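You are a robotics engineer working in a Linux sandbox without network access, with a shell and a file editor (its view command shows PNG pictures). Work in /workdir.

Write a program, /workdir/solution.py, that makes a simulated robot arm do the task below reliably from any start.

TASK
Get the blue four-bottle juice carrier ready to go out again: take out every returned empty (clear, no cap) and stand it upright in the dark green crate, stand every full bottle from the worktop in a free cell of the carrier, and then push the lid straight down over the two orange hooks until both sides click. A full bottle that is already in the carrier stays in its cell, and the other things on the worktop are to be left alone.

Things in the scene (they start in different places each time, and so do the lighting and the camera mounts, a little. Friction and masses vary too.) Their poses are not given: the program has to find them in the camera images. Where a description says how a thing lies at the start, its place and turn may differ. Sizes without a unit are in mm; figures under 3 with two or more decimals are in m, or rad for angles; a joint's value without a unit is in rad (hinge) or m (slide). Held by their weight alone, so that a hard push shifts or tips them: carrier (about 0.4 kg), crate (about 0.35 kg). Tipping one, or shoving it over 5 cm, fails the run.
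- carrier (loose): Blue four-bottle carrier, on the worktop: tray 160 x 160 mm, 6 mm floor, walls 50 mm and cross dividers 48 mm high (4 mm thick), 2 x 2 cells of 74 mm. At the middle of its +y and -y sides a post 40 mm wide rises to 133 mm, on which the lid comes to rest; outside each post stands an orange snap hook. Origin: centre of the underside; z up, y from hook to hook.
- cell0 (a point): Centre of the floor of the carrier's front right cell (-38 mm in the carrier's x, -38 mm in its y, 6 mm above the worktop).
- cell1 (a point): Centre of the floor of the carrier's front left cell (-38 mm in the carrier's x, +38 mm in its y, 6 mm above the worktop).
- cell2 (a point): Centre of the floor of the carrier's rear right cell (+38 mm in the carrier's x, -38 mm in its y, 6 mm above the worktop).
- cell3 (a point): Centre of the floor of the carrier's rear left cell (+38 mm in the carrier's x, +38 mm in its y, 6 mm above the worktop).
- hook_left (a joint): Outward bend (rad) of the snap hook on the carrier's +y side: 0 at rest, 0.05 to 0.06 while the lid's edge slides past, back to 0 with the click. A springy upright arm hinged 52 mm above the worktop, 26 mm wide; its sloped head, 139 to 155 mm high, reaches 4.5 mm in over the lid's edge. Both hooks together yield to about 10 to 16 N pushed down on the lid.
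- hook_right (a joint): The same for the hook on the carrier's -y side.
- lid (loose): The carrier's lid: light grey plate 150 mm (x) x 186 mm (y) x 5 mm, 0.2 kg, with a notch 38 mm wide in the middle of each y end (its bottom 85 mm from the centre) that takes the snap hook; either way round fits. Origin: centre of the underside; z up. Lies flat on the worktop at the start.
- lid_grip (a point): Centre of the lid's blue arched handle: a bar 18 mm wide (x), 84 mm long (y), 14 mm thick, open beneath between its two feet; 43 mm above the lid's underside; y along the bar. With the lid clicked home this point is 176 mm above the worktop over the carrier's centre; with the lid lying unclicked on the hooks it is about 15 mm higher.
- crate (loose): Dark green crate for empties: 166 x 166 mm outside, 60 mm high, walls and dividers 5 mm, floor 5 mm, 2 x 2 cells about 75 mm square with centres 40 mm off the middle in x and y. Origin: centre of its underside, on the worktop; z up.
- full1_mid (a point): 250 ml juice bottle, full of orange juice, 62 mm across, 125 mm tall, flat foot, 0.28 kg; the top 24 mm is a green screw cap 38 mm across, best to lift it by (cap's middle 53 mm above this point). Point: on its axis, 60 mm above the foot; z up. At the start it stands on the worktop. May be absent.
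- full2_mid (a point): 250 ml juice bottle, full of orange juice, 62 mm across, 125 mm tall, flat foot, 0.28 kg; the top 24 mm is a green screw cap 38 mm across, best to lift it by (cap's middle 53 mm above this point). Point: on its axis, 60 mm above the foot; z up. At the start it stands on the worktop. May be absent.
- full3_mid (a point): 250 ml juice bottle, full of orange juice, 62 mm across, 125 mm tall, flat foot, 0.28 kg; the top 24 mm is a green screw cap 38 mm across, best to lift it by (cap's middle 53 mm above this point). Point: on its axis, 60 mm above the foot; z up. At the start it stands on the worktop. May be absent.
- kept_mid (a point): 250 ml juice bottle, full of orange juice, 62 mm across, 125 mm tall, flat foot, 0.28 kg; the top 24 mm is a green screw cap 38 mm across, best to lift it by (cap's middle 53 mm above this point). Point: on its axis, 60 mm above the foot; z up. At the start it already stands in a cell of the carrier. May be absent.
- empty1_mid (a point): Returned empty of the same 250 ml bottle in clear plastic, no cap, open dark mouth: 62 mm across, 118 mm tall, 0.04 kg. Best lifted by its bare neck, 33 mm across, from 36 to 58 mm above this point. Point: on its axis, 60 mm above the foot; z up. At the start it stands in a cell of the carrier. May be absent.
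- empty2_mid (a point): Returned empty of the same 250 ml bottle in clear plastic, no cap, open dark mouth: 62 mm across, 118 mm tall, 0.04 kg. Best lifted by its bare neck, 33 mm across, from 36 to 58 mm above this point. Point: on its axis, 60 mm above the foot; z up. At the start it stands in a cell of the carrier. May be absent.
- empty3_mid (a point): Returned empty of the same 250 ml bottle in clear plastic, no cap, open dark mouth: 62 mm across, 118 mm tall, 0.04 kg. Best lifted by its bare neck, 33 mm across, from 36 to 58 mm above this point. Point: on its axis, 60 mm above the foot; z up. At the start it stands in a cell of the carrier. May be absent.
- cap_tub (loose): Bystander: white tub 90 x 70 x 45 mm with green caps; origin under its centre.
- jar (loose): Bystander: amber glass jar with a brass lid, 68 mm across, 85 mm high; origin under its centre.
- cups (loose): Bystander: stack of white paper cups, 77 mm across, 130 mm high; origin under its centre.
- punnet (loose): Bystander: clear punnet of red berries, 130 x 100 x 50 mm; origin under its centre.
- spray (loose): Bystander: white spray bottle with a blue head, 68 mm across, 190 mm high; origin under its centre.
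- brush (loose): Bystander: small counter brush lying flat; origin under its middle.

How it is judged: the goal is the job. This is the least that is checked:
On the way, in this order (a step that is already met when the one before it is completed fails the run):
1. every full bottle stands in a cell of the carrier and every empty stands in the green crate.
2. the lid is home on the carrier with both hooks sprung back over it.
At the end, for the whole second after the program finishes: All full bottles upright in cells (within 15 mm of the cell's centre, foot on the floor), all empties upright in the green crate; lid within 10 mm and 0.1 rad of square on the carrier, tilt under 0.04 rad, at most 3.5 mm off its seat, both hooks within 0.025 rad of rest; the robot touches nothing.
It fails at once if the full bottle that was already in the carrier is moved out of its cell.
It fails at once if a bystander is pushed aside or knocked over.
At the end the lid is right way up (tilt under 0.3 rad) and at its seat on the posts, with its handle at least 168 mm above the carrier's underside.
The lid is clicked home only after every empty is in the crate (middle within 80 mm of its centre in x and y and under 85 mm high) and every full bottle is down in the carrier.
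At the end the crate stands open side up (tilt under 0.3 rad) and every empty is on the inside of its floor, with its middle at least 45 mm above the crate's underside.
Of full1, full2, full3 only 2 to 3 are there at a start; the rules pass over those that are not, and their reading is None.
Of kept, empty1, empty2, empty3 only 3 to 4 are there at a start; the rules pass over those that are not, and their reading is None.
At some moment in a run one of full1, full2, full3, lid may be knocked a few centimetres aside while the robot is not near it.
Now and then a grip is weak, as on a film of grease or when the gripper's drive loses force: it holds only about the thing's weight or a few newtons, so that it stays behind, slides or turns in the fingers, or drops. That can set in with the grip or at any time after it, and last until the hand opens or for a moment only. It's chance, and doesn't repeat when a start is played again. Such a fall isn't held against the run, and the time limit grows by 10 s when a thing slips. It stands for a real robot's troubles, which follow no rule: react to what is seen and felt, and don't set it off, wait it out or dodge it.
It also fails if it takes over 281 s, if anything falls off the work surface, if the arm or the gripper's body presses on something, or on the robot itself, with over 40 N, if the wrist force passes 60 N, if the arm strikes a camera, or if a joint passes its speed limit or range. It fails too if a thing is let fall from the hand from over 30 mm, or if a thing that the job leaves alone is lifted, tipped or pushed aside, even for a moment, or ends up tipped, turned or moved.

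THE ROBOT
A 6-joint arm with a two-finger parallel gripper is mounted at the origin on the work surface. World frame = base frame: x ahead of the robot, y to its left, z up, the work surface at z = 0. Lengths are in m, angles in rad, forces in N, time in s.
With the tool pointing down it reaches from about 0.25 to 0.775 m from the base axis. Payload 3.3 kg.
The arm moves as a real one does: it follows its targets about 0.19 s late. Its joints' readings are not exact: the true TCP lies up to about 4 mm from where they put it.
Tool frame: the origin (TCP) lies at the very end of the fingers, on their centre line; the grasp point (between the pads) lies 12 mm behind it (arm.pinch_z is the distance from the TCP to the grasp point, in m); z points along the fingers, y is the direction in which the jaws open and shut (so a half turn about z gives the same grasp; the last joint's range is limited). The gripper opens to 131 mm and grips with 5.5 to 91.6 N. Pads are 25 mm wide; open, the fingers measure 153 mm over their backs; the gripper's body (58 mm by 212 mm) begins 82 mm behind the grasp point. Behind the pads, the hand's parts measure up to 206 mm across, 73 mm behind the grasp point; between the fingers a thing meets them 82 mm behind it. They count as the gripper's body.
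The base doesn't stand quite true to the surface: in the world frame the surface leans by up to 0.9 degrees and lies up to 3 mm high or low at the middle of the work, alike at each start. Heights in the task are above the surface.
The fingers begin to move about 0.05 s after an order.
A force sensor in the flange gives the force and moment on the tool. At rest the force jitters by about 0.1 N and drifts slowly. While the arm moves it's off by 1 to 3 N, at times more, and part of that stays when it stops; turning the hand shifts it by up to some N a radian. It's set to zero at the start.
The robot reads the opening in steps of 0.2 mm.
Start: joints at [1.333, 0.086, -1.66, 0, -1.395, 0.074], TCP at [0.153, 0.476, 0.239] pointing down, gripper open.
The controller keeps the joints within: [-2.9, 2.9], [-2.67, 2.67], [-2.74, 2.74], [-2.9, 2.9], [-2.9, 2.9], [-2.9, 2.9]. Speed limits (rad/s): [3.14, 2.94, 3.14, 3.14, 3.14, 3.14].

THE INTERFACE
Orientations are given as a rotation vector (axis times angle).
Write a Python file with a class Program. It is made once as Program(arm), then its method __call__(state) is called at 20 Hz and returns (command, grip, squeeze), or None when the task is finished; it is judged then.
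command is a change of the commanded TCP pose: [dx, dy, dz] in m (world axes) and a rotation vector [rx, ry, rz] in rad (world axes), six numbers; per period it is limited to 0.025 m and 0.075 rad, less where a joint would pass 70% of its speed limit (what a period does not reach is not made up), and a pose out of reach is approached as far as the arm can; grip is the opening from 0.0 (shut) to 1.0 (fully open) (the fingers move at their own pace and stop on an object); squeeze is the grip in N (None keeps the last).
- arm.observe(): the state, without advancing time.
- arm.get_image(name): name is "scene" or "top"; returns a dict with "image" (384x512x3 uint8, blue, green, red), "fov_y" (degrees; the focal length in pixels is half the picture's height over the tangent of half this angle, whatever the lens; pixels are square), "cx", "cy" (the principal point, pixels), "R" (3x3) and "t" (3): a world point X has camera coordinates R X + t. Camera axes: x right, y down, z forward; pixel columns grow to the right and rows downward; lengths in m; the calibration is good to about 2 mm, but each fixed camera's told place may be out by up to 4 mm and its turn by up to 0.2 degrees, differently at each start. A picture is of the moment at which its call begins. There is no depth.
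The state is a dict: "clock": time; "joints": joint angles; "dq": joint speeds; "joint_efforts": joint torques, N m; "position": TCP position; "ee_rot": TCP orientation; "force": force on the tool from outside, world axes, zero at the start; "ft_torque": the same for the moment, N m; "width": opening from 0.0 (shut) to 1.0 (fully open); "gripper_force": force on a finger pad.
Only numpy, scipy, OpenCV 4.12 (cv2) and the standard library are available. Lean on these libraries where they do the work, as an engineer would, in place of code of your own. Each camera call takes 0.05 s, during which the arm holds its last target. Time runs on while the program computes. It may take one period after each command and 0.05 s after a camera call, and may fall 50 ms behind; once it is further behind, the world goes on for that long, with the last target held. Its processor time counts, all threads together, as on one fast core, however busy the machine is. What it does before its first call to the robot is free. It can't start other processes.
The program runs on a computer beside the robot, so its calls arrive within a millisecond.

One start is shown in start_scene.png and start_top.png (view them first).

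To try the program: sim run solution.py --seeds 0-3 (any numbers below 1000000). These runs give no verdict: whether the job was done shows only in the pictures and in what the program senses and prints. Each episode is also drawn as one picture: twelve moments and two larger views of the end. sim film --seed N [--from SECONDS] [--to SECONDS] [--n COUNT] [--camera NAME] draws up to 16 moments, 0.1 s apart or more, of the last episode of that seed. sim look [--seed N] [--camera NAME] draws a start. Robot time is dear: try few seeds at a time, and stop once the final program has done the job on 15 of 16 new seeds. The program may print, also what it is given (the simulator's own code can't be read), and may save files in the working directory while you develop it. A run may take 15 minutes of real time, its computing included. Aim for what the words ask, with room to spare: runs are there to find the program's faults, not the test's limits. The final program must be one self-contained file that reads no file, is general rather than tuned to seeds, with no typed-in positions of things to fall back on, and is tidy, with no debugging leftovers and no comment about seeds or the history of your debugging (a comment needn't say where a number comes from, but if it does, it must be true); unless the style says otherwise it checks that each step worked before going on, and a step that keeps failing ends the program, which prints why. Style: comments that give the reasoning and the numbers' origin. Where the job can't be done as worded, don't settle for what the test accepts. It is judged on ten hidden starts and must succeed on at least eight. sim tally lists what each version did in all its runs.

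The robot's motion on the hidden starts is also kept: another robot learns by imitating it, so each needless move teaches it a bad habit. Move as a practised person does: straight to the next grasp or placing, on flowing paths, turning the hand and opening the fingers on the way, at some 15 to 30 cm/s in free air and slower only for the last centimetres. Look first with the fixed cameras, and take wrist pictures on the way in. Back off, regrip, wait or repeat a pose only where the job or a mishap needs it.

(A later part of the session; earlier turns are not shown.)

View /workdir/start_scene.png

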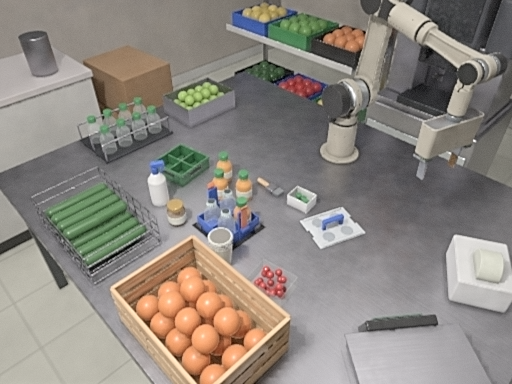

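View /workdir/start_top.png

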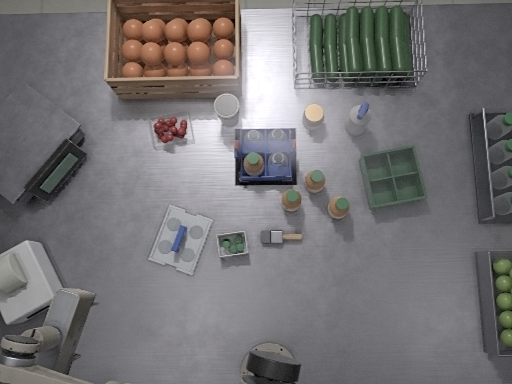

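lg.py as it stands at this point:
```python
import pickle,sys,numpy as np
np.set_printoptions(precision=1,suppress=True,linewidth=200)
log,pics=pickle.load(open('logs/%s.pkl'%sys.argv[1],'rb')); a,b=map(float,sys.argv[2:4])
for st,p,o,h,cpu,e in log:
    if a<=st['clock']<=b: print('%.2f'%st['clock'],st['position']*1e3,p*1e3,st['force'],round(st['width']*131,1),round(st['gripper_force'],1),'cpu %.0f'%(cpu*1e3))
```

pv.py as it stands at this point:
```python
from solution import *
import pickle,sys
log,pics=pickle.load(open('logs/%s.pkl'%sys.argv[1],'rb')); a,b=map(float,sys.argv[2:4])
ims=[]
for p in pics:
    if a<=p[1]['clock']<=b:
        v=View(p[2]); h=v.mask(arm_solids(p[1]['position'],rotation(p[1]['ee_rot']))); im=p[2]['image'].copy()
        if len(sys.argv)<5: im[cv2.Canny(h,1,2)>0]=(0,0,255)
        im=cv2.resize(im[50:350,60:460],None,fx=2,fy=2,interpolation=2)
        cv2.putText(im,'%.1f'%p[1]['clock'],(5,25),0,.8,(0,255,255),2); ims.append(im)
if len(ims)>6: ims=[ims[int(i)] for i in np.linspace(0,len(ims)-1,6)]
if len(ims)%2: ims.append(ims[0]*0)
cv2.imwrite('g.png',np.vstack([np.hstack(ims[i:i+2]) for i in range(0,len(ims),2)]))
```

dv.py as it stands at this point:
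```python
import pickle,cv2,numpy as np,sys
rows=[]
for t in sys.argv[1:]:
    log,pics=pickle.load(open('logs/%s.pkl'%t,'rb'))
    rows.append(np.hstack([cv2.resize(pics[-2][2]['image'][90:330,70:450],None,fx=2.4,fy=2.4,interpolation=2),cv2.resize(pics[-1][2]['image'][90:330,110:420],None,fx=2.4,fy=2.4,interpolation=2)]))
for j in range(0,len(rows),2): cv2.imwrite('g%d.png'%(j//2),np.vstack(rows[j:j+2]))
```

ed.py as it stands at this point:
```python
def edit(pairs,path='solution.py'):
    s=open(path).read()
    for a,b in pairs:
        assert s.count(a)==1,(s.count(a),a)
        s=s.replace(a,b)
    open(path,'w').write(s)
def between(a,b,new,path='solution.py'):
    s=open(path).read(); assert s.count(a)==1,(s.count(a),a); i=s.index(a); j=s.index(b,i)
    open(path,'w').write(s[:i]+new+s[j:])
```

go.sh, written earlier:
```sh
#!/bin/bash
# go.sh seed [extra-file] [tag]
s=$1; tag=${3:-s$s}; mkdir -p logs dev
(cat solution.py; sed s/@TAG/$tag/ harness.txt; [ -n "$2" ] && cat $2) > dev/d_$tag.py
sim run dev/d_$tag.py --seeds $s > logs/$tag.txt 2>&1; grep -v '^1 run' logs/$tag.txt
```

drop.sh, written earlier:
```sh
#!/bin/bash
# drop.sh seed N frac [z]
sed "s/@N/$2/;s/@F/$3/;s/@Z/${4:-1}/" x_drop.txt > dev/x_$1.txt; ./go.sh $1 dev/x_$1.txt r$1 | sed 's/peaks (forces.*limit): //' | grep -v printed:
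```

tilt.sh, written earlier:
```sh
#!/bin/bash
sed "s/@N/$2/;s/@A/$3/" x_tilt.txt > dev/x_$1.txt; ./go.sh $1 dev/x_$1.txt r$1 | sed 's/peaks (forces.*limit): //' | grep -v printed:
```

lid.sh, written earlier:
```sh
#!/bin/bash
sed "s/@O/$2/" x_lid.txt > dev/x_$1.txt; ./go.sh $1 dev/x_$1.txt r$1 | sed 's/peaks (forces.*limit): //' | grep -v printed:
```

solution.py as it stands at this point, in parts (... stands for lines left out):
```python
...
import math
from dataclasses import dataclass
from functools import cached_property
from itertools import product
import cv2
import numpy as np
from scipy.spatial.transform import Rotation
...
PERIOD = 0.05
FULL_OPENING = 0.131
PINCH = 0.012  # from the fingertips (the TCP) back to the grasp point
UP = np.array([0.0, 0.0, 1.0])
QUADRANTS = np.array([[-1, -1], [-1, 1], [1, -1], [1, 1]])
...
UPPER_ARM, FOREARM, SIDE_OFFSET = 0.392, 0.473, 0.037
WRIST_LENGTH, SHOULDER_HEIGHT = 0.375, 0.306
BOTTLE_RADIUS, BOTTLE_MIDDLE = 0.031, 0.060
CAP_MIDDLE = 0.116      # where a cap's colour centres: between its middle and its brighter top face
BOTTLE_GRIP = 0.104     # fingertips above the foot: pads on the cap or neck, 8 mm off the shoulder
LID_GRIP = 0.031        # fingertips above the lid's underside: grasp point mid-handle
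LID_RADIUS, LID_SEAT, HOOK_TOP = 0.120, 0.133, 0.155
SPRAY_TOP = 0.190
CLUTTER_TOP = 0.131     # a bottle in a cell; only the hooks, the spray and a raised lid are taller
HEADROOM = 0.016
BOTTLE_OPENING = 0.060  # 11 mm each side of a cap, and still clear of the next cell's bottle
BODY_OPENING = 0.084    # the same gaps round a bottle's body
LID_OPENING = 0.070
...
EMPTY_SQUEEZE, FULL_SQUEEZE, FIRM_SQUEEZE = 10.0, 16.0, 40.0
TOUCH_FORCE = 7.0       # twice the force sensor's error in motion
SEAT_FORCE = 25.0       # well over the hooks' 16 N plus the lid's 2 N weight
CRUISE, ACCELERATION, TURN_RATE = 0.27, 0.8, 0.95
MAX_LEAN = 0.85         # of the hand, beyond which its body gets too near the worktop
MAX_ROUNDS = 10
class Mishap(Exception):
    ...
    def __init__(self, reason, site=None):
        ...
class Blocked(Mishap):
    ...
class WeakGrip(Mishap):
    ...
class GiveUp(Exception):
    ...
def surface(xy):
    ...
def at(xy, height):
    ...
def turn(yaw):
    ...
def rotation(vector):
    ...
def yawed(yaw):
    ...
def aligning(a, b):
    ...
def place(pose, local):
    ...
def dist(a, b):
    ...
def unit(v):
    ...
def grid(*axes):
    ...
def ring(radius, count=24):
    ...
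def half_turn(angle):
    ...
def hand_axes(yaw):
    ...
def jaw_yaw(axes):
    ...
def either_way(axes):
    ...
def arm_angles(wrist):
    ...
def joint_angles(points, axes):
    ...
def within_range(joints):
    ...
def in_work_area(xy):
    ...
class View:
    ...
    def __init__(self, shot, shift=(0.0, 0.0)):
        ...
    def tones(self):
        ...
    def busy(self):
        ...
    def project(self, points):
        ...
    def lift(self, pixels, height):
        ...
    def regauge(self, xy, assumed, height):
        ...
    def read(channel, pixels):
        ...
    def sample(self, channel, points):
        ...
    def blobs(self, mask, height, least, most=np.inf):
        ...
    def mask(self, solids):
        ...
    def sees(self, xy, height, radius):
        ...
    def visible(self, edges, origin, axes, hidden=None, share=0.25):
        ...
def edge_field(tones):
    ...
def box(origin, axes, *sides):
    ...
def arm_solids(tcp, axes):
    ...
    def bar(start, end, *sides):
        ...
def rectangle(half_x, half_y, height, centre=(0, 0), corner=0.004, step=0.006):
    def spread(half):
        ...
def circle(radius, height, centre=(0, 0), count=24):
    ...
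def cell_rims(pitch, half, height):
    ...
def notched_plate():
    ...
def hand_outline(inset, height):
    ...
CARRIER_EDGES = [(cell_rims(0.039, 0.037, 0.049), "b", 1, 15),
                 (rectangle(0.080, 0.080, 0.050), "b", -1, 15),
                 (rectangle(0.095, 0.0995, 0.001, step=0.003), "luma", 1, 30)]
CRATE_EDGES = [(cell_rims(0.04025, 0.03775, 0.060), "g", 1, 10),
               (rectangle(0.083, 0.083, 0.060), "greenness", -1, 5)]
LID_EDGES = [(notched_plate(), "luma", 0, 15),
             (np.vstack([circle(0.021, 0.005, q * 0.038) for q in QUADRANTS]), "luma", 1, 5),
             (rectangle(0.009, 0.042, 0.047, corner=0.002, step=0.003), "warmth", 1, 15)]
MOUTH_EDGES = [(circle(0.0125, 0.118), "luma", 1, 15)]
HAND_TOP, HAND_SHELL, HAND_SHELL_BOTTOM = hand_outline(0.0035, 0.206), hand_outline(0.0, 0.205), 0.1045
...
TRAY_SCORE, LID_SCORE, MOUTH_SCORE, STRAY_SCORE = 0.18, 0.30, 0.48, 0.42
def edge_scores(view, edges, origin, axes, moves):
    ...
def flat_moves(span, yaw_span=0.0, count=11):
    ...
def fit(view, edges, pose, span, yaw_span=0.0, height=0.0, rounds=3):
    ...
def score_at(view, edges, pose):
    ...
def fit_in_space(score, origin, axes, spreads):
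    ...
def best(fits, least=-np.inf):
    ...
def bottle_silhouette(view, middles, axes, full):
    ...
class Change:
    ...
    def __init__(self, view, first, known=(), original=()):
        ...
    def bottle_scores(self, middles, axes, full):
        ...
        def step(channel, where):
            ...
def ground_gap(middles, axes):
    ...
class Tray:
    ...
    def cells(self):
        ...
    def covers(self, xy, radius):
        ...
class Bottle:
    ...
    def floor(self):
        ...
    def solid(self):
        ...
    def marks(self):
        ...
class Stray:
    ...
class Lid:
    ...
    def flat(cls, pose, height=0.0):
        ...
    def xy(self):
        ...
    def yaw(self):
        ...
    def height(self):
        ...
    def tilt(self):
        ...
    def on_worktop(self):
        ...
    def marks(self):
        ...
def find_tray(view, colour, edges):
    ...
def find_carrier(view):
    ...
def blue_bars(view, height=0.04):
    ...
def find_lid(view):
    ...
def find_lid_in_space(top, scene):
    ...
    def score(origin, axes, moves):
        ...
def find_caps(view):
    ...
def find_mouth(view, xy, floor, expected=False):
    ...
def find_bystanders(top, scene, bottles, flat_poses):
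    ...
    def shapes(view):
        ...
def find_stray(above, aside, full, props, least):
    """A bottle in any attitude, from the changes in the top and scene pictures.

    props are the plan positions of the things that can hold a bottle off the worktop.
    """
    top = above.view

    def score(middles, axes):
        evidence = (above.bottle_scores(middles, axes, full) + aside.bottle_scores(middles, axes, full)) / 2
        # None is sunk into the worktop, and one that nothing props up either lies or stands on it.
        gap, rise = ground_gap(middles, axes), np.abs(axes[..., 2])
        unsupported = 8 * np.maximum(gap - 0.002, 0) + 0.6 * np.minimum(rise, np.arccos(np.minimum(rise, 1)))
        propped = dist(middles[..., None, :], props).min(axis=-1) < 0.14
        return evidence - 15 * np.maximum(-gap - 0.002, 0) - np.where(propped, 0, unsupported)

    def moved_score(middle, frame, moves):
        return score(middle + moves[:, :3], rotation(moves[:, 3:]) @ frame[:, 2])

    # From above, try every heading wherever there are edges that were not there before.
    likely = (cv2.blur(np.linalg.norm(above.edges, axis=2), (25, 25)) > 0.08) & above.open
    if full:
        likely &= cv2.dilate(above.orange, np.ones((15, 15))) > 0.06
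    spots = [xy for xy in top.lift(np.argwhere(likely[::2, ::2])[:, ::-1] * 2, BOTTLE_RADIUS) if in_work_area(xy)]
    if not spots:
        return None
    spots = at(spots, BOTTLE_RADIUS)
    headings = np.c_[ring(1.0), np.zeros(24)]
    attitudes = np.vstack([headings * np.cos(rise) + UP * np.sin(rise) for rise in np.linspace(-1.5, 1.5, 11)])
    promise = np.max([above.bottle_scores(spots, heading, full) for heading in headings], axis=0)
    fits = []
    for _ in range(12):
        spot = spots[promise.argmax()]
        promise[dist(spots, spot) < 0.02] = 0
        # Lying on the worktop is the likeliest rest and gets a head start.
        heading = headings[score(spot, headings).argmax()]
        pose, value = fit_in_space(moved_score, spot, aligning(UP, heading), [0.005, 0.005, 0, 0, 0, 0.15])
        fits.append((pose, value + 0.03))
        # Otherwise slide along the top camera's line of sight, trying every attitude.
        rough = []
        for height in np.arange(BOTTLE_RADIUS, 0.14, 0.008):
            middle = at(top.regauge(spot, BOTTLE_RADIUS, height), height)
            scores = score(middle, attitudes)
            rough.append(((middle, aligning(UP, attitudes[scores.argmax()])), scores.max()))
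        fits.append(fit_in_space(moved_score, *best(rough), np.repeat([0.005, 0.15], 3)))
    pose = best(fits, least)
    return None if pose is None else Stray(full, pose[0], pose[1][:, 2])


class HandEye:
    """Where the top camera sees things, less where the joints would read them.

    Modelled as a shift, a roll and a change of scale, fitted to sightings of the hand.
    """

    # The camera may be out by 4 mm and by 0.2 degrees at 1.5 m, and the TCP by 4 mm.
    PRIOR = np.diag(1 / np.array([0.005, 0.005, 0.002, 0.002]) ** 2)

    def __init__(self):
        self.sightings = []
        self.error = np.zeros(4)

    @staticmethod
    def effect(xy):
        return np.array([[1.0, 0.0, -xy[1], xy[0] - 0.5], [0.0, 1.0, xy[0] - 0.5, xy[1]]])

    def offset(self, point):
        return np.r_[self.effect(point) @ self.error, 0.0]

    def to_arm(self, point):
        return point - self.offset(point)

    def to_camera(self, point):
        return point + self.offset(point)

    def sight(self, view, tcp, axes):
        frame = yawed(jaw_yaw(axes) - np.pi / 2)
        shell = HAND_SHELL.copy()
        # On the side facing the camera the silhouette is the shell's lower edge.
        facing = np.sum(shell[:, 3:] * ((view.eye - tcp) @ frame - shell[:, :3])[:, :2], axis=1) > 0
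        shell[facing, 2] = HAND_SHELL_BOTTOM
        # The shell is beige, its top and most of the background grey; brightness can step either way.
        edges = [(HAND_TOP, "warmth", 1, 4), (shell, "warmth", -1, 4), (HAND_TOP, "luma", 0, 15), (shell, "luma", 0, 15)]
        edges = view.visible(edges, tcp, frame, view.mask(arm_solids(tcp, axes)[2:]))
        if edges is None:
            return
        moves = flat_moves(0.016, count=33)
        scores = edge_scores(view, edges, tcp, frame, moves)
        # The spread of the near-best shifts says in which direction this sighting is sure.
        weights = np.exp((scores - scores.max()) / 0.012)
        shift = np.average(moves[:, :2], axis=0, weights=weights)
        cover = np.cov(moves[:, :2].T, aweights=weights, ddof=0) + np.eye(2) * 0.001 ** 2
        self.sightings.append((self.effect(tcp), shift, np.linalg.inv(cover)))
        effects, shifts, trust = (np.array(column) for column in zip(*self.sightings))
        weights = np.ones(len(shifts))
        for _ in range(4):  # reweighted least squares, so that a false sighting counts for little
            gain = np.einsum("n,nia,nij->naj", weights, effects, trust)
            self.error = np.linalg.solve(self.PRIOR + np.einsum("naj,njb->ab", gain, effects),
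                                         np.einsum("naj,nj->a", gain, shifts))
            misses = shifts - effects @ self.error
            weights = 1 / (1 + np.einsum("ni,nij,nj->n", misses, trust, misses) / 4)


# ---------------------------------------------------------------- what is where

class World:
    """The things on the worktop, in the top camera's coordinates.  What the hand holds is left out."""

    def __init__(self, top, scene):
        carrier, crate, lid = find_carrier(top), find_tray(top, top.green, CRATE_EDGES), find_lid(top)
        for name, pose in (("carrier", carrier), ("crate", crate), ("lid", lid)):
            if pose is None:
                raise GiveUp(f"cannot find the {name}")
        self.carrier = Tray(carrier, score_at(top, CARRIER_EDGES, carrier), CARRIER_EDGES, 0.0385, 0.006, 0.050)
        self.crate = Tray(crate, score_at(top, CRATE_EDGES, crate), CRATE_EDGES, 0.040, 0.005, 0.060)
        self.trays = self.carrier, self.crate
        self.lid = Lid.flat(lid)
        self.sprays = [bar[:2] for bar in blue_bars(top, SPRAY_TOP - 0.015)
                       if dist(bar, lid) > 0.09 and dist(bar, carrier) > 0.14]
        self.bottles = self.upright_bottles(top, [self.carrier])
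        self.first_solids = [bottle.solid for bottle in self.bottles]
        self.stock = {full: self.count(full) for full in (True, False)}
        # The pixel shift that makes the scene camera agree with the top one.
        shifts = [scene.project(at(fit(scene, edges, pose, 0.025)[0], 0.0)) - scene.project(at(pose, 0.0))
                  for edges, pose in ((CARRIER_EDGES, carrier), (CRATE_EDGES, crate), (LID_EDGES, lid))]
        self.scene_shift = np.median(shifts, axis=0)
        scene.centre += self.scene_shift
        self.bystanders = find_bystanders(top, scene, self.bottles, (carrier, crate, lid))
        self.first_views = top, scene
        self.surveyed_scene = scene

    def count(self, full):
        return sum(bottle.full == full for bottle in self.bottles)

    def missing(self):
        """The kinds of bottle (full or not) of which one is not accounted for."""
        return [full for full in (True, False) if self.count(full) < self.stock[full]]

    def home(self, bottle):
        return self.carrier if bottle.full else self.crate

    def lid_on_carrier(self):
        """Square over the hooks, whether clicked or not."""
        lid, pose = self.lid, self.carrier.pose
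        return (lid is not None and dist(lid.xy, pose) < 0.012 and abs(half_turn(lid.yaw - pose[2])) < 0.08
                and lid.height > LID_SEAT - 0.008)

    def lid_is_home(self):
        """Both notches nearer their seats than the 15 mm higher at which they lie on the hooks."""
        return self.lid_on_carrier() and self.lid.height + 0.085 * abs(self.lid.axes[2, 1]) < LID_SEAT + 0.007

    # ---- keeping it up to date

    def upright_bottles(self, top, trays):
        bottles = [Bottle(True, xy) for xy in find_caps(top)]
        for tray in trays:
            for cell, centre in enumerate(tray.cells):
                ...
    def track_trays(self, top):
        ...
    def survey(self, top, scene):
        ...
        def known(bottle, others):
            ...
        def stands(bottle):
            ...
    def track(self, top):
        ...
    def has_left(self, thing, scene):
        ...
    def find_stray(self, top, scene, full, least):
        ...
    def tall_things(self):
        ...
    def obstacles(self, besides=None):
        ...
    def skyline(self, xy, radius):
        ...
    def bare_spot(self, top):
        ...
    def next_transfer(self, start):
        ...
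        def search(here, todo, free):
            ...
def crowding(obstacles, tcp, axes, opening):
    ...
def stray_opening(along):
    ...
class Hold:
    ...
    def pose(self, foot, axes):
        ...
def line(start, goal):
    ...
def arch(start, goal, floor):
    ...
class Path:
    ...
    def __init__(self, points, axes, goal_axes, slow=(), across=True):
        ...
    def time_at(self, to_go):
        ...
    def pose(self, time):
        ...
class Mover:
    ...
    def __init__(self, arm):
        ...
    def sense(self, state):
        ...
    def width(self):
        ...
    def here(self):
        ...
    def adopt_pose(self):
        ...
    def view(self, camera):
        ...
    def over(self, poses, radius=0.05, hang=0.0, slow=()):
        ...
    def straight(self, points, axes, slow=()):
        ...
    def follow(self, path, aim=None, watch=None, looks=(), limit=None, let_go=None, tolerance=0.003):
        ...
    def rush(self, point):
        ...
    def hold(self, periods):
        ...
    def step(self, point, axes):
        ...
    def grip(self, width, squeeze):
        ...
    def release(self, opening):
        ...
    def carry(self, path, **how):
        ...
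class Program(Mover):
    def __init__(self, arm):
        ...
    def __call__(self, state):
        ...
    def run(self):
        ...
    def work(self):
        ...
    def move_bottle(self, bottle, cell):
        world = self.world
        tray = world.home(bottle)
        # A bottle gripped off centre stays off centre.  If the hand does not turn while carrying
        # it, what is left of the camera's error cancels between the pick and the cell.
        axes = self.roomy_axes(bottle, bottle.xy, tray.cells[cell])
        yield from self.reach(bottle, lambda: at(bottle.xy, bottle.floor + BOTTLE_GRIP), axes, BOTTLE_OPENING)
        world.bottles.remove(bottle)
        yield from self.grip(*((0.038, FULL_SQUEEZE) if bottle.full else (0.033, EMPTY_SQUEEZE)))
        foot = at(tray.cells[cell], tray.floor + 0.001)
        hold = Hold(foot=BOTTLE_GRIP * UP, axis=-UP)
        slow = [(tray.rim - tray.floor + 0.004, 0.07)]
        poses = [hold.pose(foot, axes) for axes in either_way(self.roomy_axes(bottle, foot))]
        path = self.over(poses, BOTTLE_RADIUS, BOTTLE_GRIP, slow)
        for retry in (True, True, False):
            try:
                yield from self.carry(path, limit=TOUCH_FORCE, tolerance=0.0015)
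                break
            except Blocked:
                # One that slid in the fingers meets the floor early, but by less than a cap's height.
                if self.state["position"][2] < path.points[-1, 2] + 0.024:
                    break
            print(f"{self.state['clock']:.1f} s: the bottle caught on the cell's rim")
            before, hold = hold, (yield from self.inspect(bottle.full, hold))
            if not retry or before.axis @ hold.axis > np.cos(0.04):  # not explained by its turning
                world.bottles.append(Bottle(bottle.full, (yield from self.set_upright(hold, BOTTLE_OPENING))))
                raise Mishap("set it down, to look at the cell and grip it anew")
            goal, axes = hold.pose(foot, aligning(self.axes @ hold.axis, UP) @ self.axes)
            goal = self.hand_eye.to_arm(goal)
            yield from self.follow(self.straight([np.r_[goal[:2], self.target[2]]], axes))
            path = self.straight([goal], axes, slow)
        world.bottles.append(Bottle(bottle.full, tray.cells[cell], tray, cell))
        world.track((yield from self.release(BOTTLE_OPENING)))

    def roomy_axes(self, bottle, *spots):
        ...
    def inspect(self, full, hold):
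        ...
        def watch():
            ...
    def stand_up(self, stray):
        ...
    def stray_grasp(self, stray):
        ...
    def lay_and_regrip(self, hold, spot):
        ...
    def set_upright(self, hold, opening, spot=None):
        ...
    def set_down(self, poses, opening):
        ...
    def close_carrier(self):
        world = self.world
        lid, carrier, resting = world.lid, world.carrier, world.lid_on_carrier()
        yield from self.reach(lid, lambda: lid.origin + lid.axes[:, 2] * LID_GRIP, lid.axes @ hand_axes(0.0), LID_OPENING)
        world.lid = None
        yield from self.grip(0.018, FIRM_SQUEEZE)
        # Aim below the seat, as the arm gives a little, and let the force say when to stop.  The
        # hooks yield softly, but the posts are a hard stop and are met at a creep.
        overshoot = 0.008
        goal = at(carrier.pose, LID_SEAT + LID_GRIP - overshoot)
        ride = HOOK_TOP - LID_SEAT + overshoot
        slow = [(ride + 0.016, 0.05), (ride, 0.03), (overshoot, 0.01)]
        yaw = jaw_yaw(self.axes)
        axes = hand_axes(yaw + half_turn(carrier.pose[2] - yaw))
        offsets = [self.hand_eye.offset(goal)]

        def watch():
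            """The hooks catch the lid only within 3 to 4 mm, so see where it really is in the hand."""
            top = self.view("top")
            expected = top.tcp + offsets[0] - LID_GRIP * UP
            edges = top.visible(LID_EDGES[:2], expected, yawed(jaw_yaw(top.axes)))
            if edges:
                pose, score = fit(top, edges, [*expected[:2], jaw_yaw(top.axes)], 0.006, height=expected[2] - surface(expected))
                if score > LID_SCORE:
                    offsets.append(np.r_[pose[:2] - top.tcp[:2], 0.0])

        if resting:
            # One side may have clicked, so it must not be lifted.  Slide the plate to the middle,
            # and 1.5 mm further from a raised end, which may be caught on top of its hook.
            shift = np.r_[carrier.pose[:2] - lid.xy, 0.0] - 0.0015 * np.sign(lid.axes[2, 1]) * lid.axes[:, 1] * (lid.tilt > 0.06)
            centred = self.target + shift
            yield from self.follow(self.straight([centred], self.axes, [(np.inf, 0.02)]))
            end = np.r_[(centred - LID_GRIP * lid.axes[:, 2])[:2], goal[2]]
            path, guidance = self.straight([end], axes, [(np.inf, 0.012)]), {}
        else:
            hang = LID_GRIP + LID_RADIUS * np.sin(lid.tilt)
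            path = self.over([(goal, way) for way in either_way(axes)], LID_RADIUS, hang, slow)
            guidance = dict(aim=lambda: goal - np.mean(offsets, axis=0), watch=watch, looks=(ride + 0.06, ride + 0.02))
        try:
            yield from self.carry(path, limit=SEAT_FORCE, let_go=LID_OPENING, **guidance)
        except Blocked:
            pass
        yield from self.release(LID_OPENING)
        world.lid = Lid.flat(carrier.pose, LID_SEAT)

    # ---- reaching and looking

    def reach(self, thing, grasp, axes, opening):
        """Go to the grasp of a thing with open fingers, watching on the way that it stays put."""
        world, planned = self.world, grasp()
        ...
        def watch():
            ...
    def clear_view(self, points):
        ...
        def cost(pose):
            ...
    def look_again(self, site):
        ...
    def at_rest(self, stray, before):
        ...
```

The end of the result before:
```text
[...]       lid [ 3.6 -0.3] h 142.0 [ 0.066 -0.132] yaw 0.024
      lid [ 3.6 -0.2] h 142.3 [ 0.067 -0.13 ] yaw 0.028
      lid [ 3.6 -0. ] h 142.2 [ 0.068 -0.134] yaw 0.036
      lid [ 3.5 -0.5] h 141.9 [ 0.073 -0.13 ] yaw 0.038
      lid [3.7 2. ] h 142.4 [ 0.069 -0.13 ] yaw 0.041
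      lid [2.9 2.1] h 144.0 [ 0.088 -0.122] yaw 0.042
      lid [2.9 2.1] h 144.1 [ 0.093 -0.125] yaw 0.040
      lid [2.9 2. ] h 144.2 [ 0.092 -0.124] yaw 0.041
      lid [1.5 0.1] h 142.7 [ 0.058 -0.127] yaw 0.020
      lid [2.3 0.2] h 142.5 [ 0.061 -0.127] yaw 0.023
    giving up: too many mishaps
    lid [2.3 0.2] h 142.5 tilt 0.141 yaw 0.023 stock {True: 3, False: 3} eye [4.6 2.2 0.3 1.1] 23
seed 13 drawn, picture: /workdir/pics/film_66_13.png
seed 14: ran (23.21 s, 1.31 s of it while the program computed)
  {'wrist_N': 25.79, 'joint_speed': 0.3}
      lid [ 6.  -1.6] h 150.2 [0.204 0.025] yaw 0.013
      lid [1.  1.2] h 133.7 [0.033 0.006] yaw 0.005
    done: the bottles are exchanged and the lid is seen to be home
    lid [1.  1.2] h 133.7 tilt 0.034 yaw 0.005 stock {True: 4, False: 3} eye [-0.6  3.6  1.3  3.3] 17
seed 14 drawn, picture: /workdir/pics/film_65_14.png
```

```bash
cd /workdir && python - <<'E'
import pickle,numpy as np,cv2
np.set_printoptions(precision=1,suppress=True,linewidth=200)
log,pics=pickle.load(open('logs/r13.pkl','rb'))
on=[i for i,l in enumerate(log) if l[3]==.018]
segs=np.split(on,np.where(np.diff(on)>1)[0]+1)
for s in (segs[0][-22:],segs[1]):
    for i in list(s[::2])+[s[-1]+1,s[-1]+2]:
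        st,p=log[i][:2]; print('%.2f'%st['clock'],st['position']*1e3,p*1e3,st['force'],st['ft_torque']*10)
    print()
ims=[cv2.resize(pics[k][2]['image'][a:a+110,b:b+130],None,fx=6,fy=6,interpolation=2) for k,a,b in ((-2,120,170),(-1,150,220))]
cv2.imwrite('g.png',np.hstack(ims))
E
cat logs/r11.txt; python lg.py r11 24 26 | tail -15; python pv.py r1 35 60 n; cp g.png g2.png; python dv.py r13 r11
```

View /workdir/g0.png

View /workdir/g2.png

```text
6.54 [587.6 157.3 229.6] [593.6 115.4 214.8] [ 3.4 -0.2 -0.6] [-0.9 -0.1  0.4]
6.64 [590.6 139.7 225.9] [595.2 105.1 203. ] [ 0.2 -0.3 -1.1] [-0.3 -0.1 -0. ]
6.79 [593.9 117.9 214.8] [595.7 103.  196. ] [ 2.  -1.8 -1.8] [-1.2 -0.2  0.2]
6.89 [595.1 110.2 208.7] [595.9 101.7 191.2] [-0.7 -0.4 -1.5] [-0.6  0.1  0. ]
6.99 [596.  106.1 202.2] [596.  101.  186.8] [ 1.3 -1.5 -0.8] [-0.5  0.   0.3]
7.09 [596.1 103.6 195.5] [596.  100.7 183.4] [ 0.7 -0.6 -2.3] [0.  0.1 0.1]
7.19 [596.1 102.  189.8] [596.1 100.6 180.4] [ 0.5  0.1 -0.7] [-0.1 -0.   0.2]
7.29 [596.3 101.2 185.9] [596.1 100.6 177.4] [-0.2 -0.9  6.2] [3.6 1.2 0.8]
7.39 [596.6 101.  183.4] [596.1 100.6 174.4] [-1.  -1.7  6.8] [3.2 4.  1.6]
7.49 [596.6 100.8 180.4] [596.1 100.6 171.4] [-0.7 -1.5  7.2] [2.  3.8 1.5]
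7.59 [596.6 100.7 177.3] [596.1 100.6 168.4] [-1.2 -2.7  6.6] [1.2 3.7 1.2]
7.69 [596.9 100.6 175.3] [596.1 100.6 175.3] [-4.2 -3.3 25.8] [-2.1 13.   1.1]
7.74 [597.  100.6 175.2] [596.1 100.6 175.3] [-5.4 -3.1 29.8] [-1.2 17.4  1.5]

11.30 [599.5  98.2 174.7] [599.2  97.8 173.9] [0.8 0.  2. ] [-1.4 -0.2 -0. ]
11.40 [599.5  98.2 174.7] [599.1  97.1 173.9] [0.9 0.2 2.1] [-0.9 -0.2 -0. ]
11.50 [599.5  98.1 174.6] [598.8  95.6 173.8] [0.6 0.6 2.1] [-0.1 -0.3 -0.3]
11.60 [599.4  97.6 174.5] [598.4  93.6 173.8] [1.1 1.1 5.5] [ 2.  -0.8 -0.4]
11.70 [599.3  96.5 174.2] [598.   91.7 173.8] [1.1 0.8 9.8] [ 4.4 -0.1 -0.7]
11.80 [599.3  95.1 174. ] [597.6  89.7 173.8] [ 1.4  1.9 14.4] [ 7.   0.4 -1. ]
11.90 [599.3  93.6 173.7] [597.2  87.7 173.7] [ 2.2  5.  19. ] [14.8  1.5 -1.2]
12.00 [599.1  92.6 173.7] [596.9  86.  173.7] [ 2.5  5.1 17.6] [14.1  0.8 -0.7]
12.10 [598.7  90.7 173.7] [596.7  85.  173.7] [ 2.3  4.9 17.5] [14.   0.5 -0.9]
12.20 [598.3  89.1 173.7] [596.6  84.7 173.7] [ 2.1  5.5 18.5] [13.5  0.5 -0.9]
12.30 [598.1  87.9 173.7] [596.6  84.7 173.7] [ 2.   5.2 18.7] [13.6  0.6 -0.6]
12.40 [598.   87.4 173.7] [596.6  84.7 173.6] [ 1.9  5.8 18.7] [13.9  0.7 -0.7]
12.50 [598.   87.2 173.7] [596.6  84.8 173.3] [ 1.9  6.  18.6] [14.   0.7 -0.9]
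12.60 [598.   87.2 173.7] [596.5  84.9 172.8] [ 1.8  6.1 19.3] [14.4  1.2 -0.8]
12.70 [598.   87.2 173.6] [596.5  85.1 172.1] [ 1.3  6.1 21.3] [15.2  2.5 -0.7]
12.80 [598.   87.2 173.6] [596.4  85.3 171.4] [ 0.5  6.3 24.4] [16.6  4.6 -0.6]
12.90 [598.1  87.2 173.5] [596.4  85.4 170.8] [-0.3  6.3 28.1] [17.7  6.9  0.4]
13.00 [598.2  87.  173.5] [596.4  85.5 170.3] [-0.9  7.3 31.5] [20.4  8.9  1.2]
13.10 [598.4  86.7 173.4] [596.3  85.7 169.8] [-2.   7.2 34.6] [22.7 11.5  1.3]
13.20 [598.4  86.7 173.3] [596.3  85.8 169.4] [-3.2  6.5 37.3] [23.  13.4  1.4]
13.30 [598.4  86.7 173.3] [596.3  85.9 169. ] [-3.4  6.1 39.9] [23.  15.3  1.8]
13.40 [598.4  86.7 173.2] [596.2  86.  168.5] [-3.9  5.1 42. ] [23.2 17.3  1.9]
13.50 [598.5  86.6 173.2] [596.2  86.  173.2] [-4.8  4.9 44.3] [23.1 19.   2. ]
13.55 [598.5  86.6 173.2] [596.2  86.  173.2] [-4.9  4.5 44.9] [23.1 19.4  1.9]

seed 11: stopped at 25.64 s: the force at the wrist passed 60 N (25.64 s, 3.52 s of it while the program computed)
  peaks (forces smoothed over 0.04 s; joint_speed as a share of its limit): {'wrist_N': 60.07, 'joint_speed': 0.33}
  printed:
      lid [-6.2 -7.5] h 140.7 [-0.275  0.147] yaw -0.021
seed 11 drawn, picture: /workdir/pics/film_63_11.png
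1 run
```

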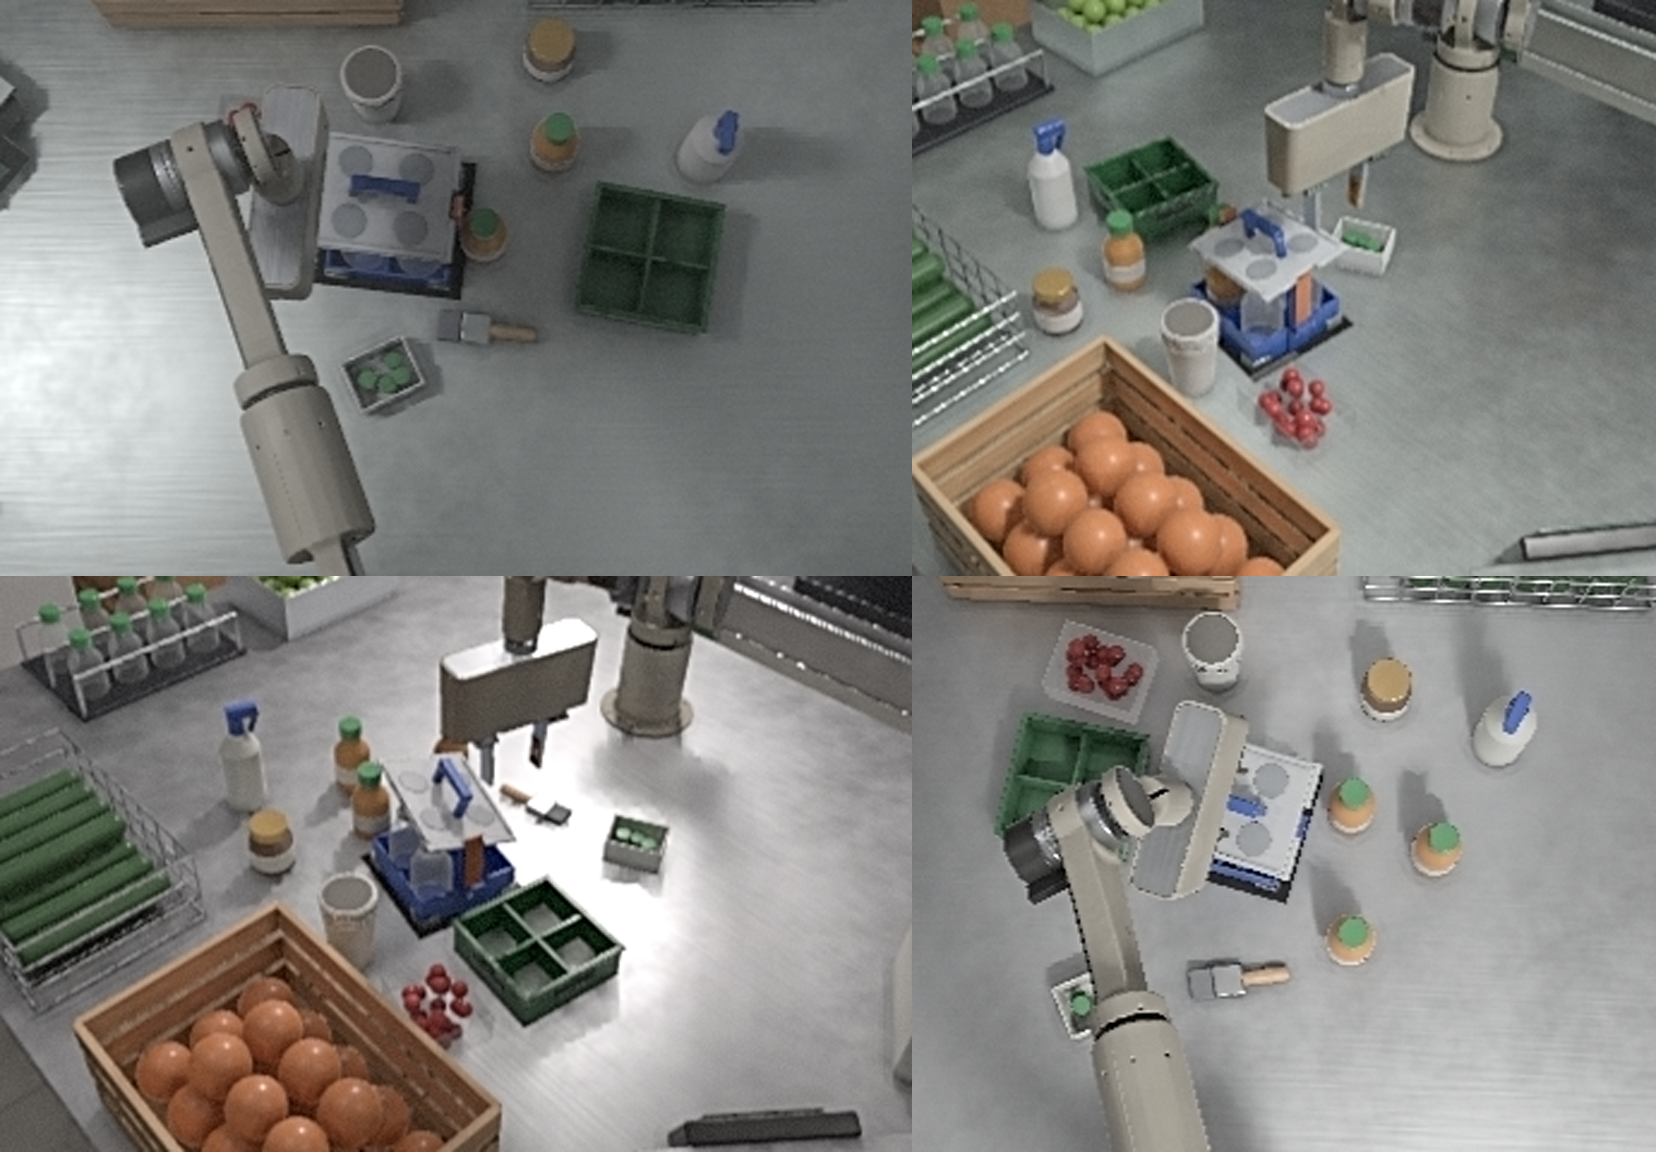

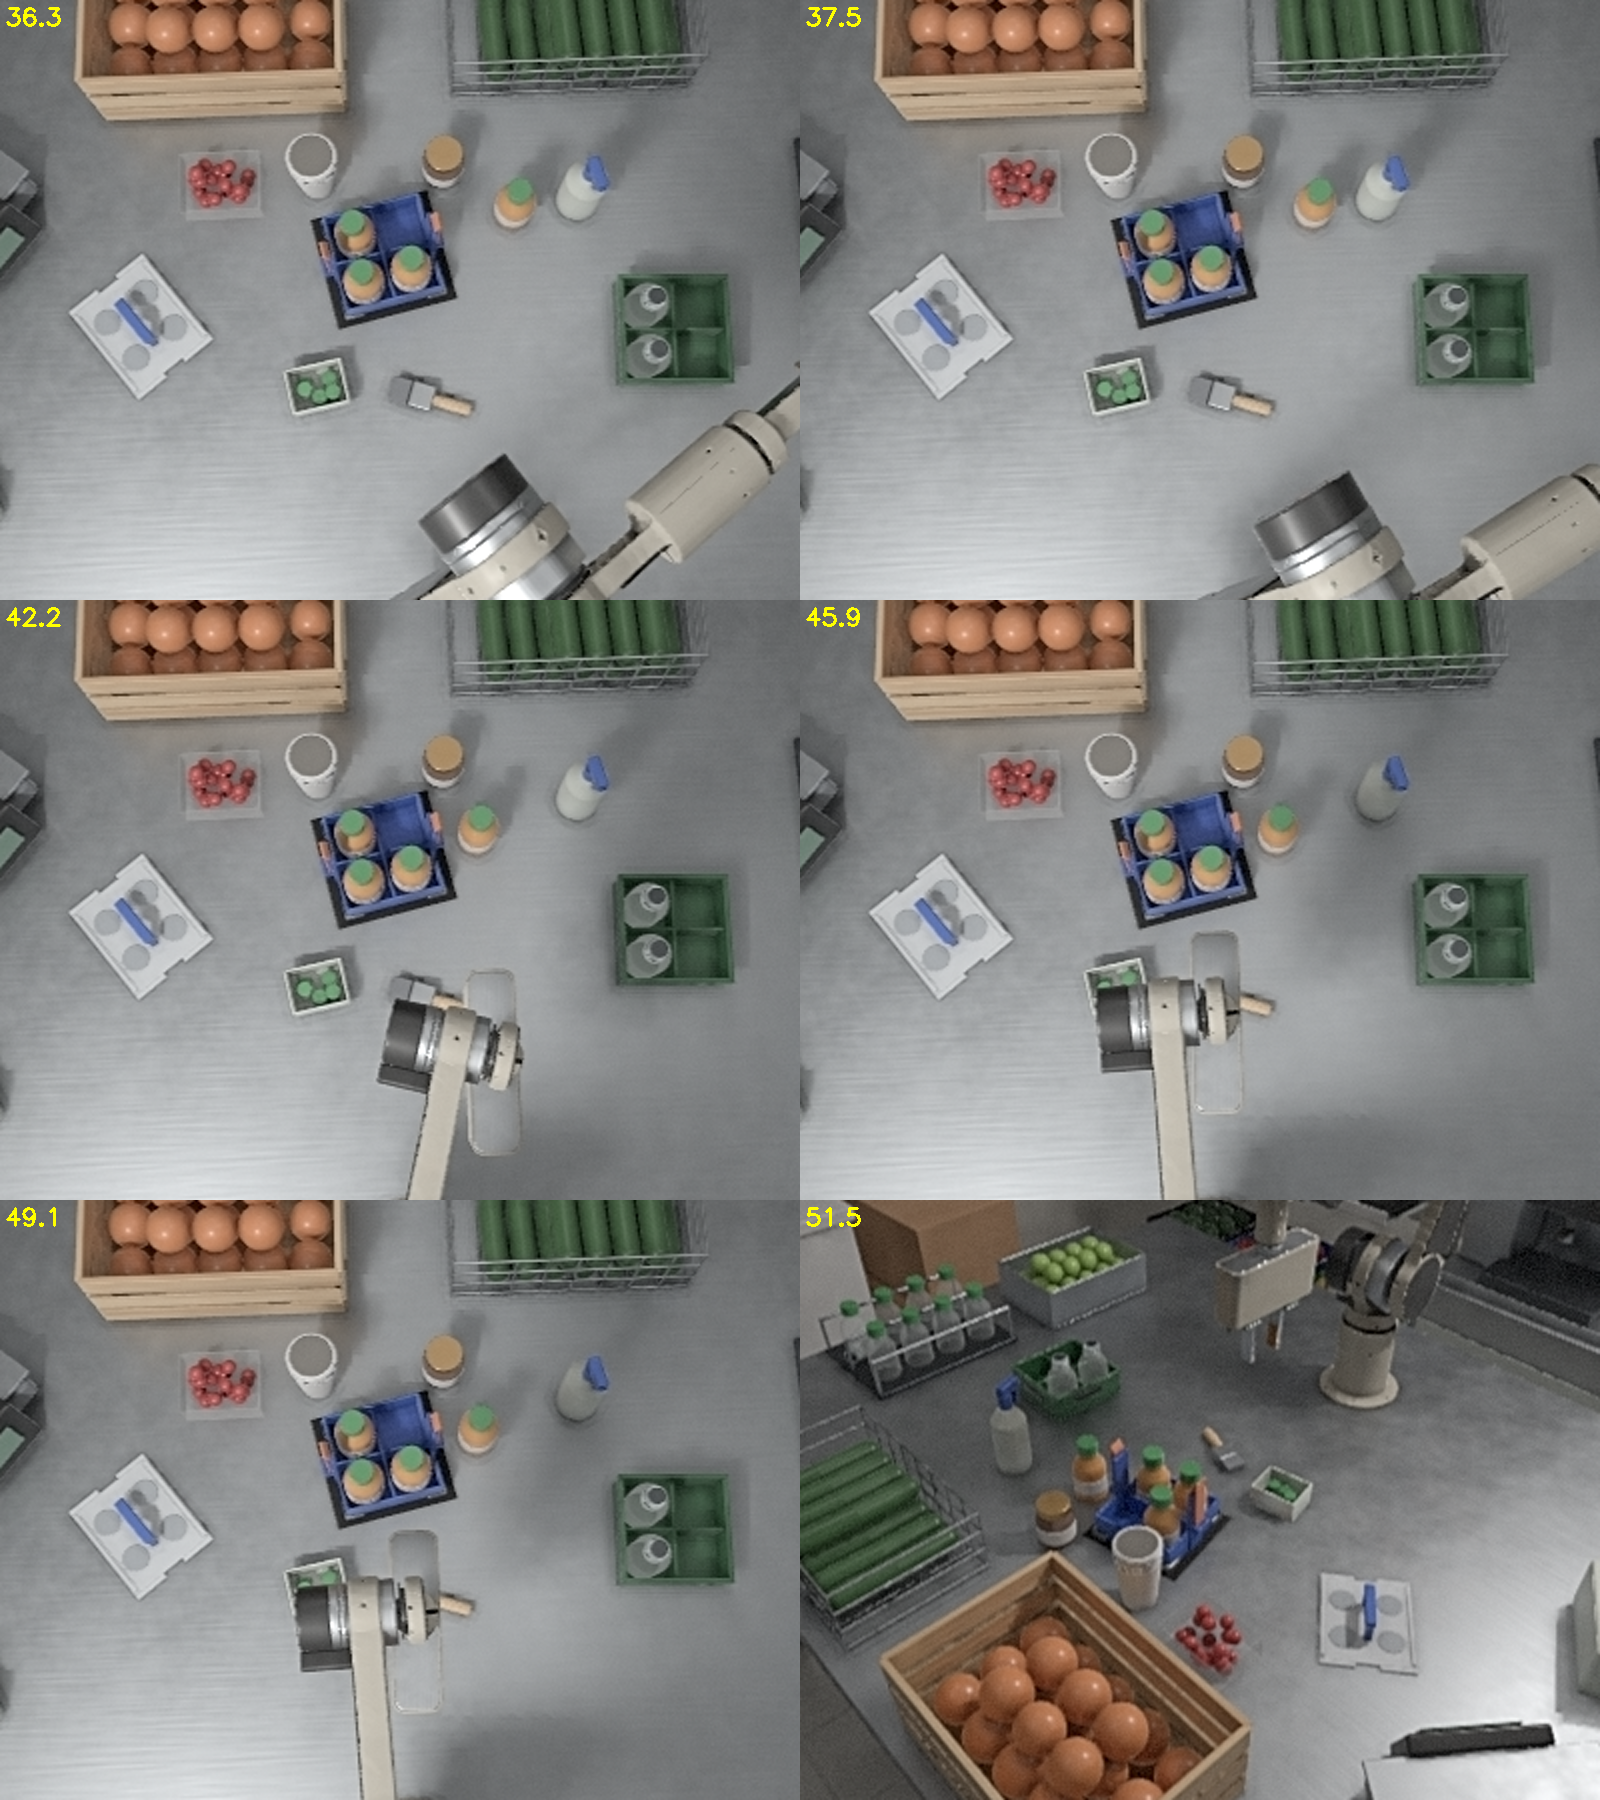

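```bash
cd /workdir && python - <<'E'
from ed import *
between('    def lid_on_carrier(','    # ---- keeping it up','''    def lid_over_carrier(self, tolerance):
        """Whether the lid is up on the carrier and square to it, within (x, y, yaw) tolerances."""
        lid, pose = self.lid, self.carrier.pose
        if lid is None or lid.height < LID_SEAT - 0.008:
            return False
        return np.all(np.abs([*(lid.xy - pose[:2]) @ turn(pose[2]), half_turn(lid.yaw - pose[2])]) < tolerance)

    def lid_is_home(self):
        """Both notches nearer their seats than the 15 mm higher at which they lie on the hooks."""
        return (self.lid_over_carrier([0.01, 0.01, 0.1])
                and self.lid.height + 0.085 * abs(self.lid.axes[2, 1]) < LID_SEAT + 0.007)

''')
edit([('''        lid, carrier, resting = world.lid, world.carrier, world.lid_on_carrier()
''','''        lid, carrier = world.lid, world.carrier
        in_the_hooks = world.lid_over_carrier([0.005, 0.003, 0.06])
''')])
between('        if resting:\n','        try:\n            yield from self.carry(path, limit=SEAT','''        guidance = dict(aim=lambda: goal - np.mean(offsets, axis=0), watch=watch, looks=(ride + 0.06, ride + 0.02))
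        hang = LID_GRIP + LID_RADIUS * np.sin(lid.tilt)
        if in_the_hooks:  # one side may have clicked, so it must not be lifted: just press
            end = self.target - LID_GRIP * lid.axes[:, 2] + np.r_[carrier.pose[:2] - lid.xy, 0.0]
            path, guidance = self.straight([np.r_[end[:2], goal[2]]], axes, [(np.inf, 0.012)]), {}
        elif dist(lid.xy, goal) < 0.08:  # caught on top of a hook, which leaves the other end free
            above = goal - offsets[0] + (ride + 0.045) * UP
            yield from self.carry(self.straight([np.r_[self.target[:2], above[2]]], self.axes, [(np.inf, 0.06)]))
            yield from self.follow(self.straight([above], axes))
            path = self.straight([goal - offsets[0]], axes, slow)
        else:
            path = self.over([(goal, way) for way in either_way(axes)], LID_RADIUS, hang, slow)
''')
edit([('''        hang = LID_GRIP + LID_RADIUS * np.sin(lid.tilt)
        if in_the''','''        if in_the'''),('''        else:
            path = self.over([(goal, way)''','''        else:
            hang = LID_GRIP + LID_RADIUS * np.sin(lid.tilt)
            path = self.over([(goal, way)''')])
E
(./lid.sh 11 [0,-.006] > o2 & ./lid.sh 13 [0,.007] >o3 & ./lid.sh 15 [.002,.004] >o4 & ./drop.sh 8 5 0.99 .03 > o1 &  wait; cat o1 o2 o3 o4)
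```

```text
seed 8: ran (36.76 s, 0.26 s of it while the program computed)
  {'wrist_N': 25.15, 'joint_speed': 0.36}
    DROP at 31.3 [ 0.67  -0.018  0.185] 0.018
    done: the bottles are exchanged and the lid is seen to be home
    lid [1.1 2. ] h 131.7 tilt 0.005 yaw -0.002 stock {True: 3, False: 2} eye [ 2.  -1.7 -2.7  2.8] 26
seed 8 drawn, picture: /workdir/pics/film_69_8.png
seed 11: ran (20.63 s, 0.58 s of it while the program computed)
  {'wrist_N': 28.39, 'joint_speed': 0.33}
      lid [-8.4 -7.1] h 144.8 [-0.165  0.107] yaw -0.028
      lid [ 0.5 -2.6] h 131.7 [0.003 0.006] yaw 0.000
    done: the bottles are exchanged and the lid is seen to be home
    lid [ 0.5 -2.6] h 131.7 tilt 0.007 yaw 0.000 stock {True: 4, False: 2} eye [-3.7  1.  -1.   1.6] 19
seed 11 drawn, picture: /workdir/pics/film_70_11.png
seed 13: ran (18.44 s, 0.49 s of it while the program computed)
  {'wrist_N': 25.78, 'joint_speed': 0.34}
      lid [ 1.1 11.9] h 143.0 [ 0.053 -0.131] yaw 0.025
      lid [1.3 2. ] h 132.4 [0.019 0.002] yaw -0.003
    done: the bottles are exchanged and the lid is seen to be home
    lid [1.3 2. ] h 132.4 tilt 0.019 yaw -0.003 stock {True: 3, False: 3} eye [ 4.4  2.4 -0.2  1.4] 12
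seed 13 drawn, picture: /workdir/pics/film_67_13.png
seed 15: ran (20.07 s, 0.42 s of it while the program computed)
  {'wrist_N': 26.62, 'joint_speed': 0.25}
      lid [ 3.9 12.2] h 142.1 [ 0.135 -0.138] yaw 0.034
      lid [1.1 1.4] h 132.9 [ 0.026 -0.003] yaw 0.000
    done: the bottles are exchanged and the lid is seen to be home
    lid [1.1 1.4] h 132.9 tilt 0.026 yaw 0.000 stock {True: 4, False: 3} eye [ 0.2  4.  -1.7  0.8] 18
seed 15 drawn, picture: /workdir/pics/film_68_15.png
```

```bash
cd /workdir && python - <<'E'
from ed import *
between('        slow = [(tray.rim - tray.floor + 0.004, 0.07)]','        world.bottles.append(Bottle(bottle.full, tray.cells','''        poses = [hold.pose(foot, axes) for axes in either_way(self.roomy_axes(bottle, foot))]
        path = self.over(poses, BOTTLE_RADIUS, BOTTLE_GRIP, slow=[(tray.rim - tray.floor + 0.004, 0.07)])
        try:
            yield from self.carry(path, limit=TOUCH_FORCE, tolerance=0.0015)
        except Blocked:
            # One that slid in the fingers meets the floor early, but by less than a cap's height.
            # Higher up it is the rim: the bottle has turned in the fingers, or the tray has moved.
            if self.state["position"][2] > path.points[-1, 2] + 0.024:
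                hold = yield from self.inspect(bottle.full, hold)
                world.bottles.append(Bottle(bottle.full, (yield from self.set_upright(hold, BOTTLE_OPENING))))
                raise Mishap("the bottle caught on the cell's rim, and is set down to be gripped anew")
''')
E
cat > x_rest.txt <<'E'
_carry=Program.carry; _k=[0]
def _c(s,path,**k):
    if s.held_width==.018 and not _k[0]:
        _k[0]=1; k['limit']=5
    yield from _carry(s,path,**k)
Program.carry=_c
E
sed -n '/^_sv/,$p' x_lid.txt >> x_rest.txt
(./tilt.sh 12 1 -0.15 > o2 & ./tilt.sh 2 2 0.25 >o3 & ./go.sh 5 x_rest.txt r5 >o4 & ./drop.sh 8 5 0.4 > o1 &  wait; cat o1 o2 o3 o4)
```

```text
seed 8: ran (40.27 s, 3.27 s of it while the program computed)
  {'wrist_N': 4.7, 'joint_speed': 0.36}
    DROP at 30.4 [ 0.58  -0.125  0.232] 0.018
    30.8 s: it slipped out of the fingers
    giving up: cannot find the lid right way up
seed 8 drawn, picture: /workdir/pics/film_72_8.png
seed 12: ran (77.77 s, 5.52 s of it while the program computed)
  {'wrist_N': 25.95, 'joint_speed': 0.25}
    inspect [-0.039  0.     0.113] [ 0.32  0.   -0.95]
    26.8 s: the bottle caught on the cell's rim, and is set down to be gripped anew
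    done: the bottles are exchanged and the lid is seen to be home
    lid [0.  1.4] h 132.8 tilt 0.018 yaw 0.003 stock {True: 4, False: 3} eye [ 2.2  1.5 -2.7  1.9] 24
seed 12 drawn, picture: /workdir/pics/film_73_12.png
seed 2: ran (60.09 s, 0.24 s of it while the program computed)
  {'wrist_N': 23.11, 'joint_speed': 0.3}
    inspect [-0.047  0.     0.091] [ 0.43  0.   -0.9 ]
    17.9 s: the bottle caught on the cell's rim, and is set down to be gripped anew
    27.3 s: the grip has gone weak
    done: the bottles are exchanged and the lid is seen to be home
    lid [-5.3 -1.4] h 131.2 tilt 0.018 yaw -0.002 stock {True: 3, False: 3} eye [ 7.1  1.5 -0.4  4.2] 25
seed 2 drawn, picture: /workdir/pics/film_74_2.png
seed 5: ran (17.69 s, 0.39 s of it while the program computed)
  peaks (forces smoothed over 0.04 s; joint_speed as a share of its limit): {'wrist_N': 30.1, 'joint_speed': 0.29}
  printed:
      lid [ 0.4 -2.1] h 144.9 [0.008 0.026] yaw 0.000
      lid [ 0.2 -1.5] h 132.4 [0.023 0.013] yaw 0.000
    done: the bottles are exchanged and the lid is seen to be home
    lid [ 0.2 -1.5] h 132.4 tilt 0.026 yaw 0.000 stock {True: 3, False: 2} eye [ 0.6  1.3 -1.7  2.1] 15
seed 5 drawn, picture: /workdir/pics/film_71_5.png
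```

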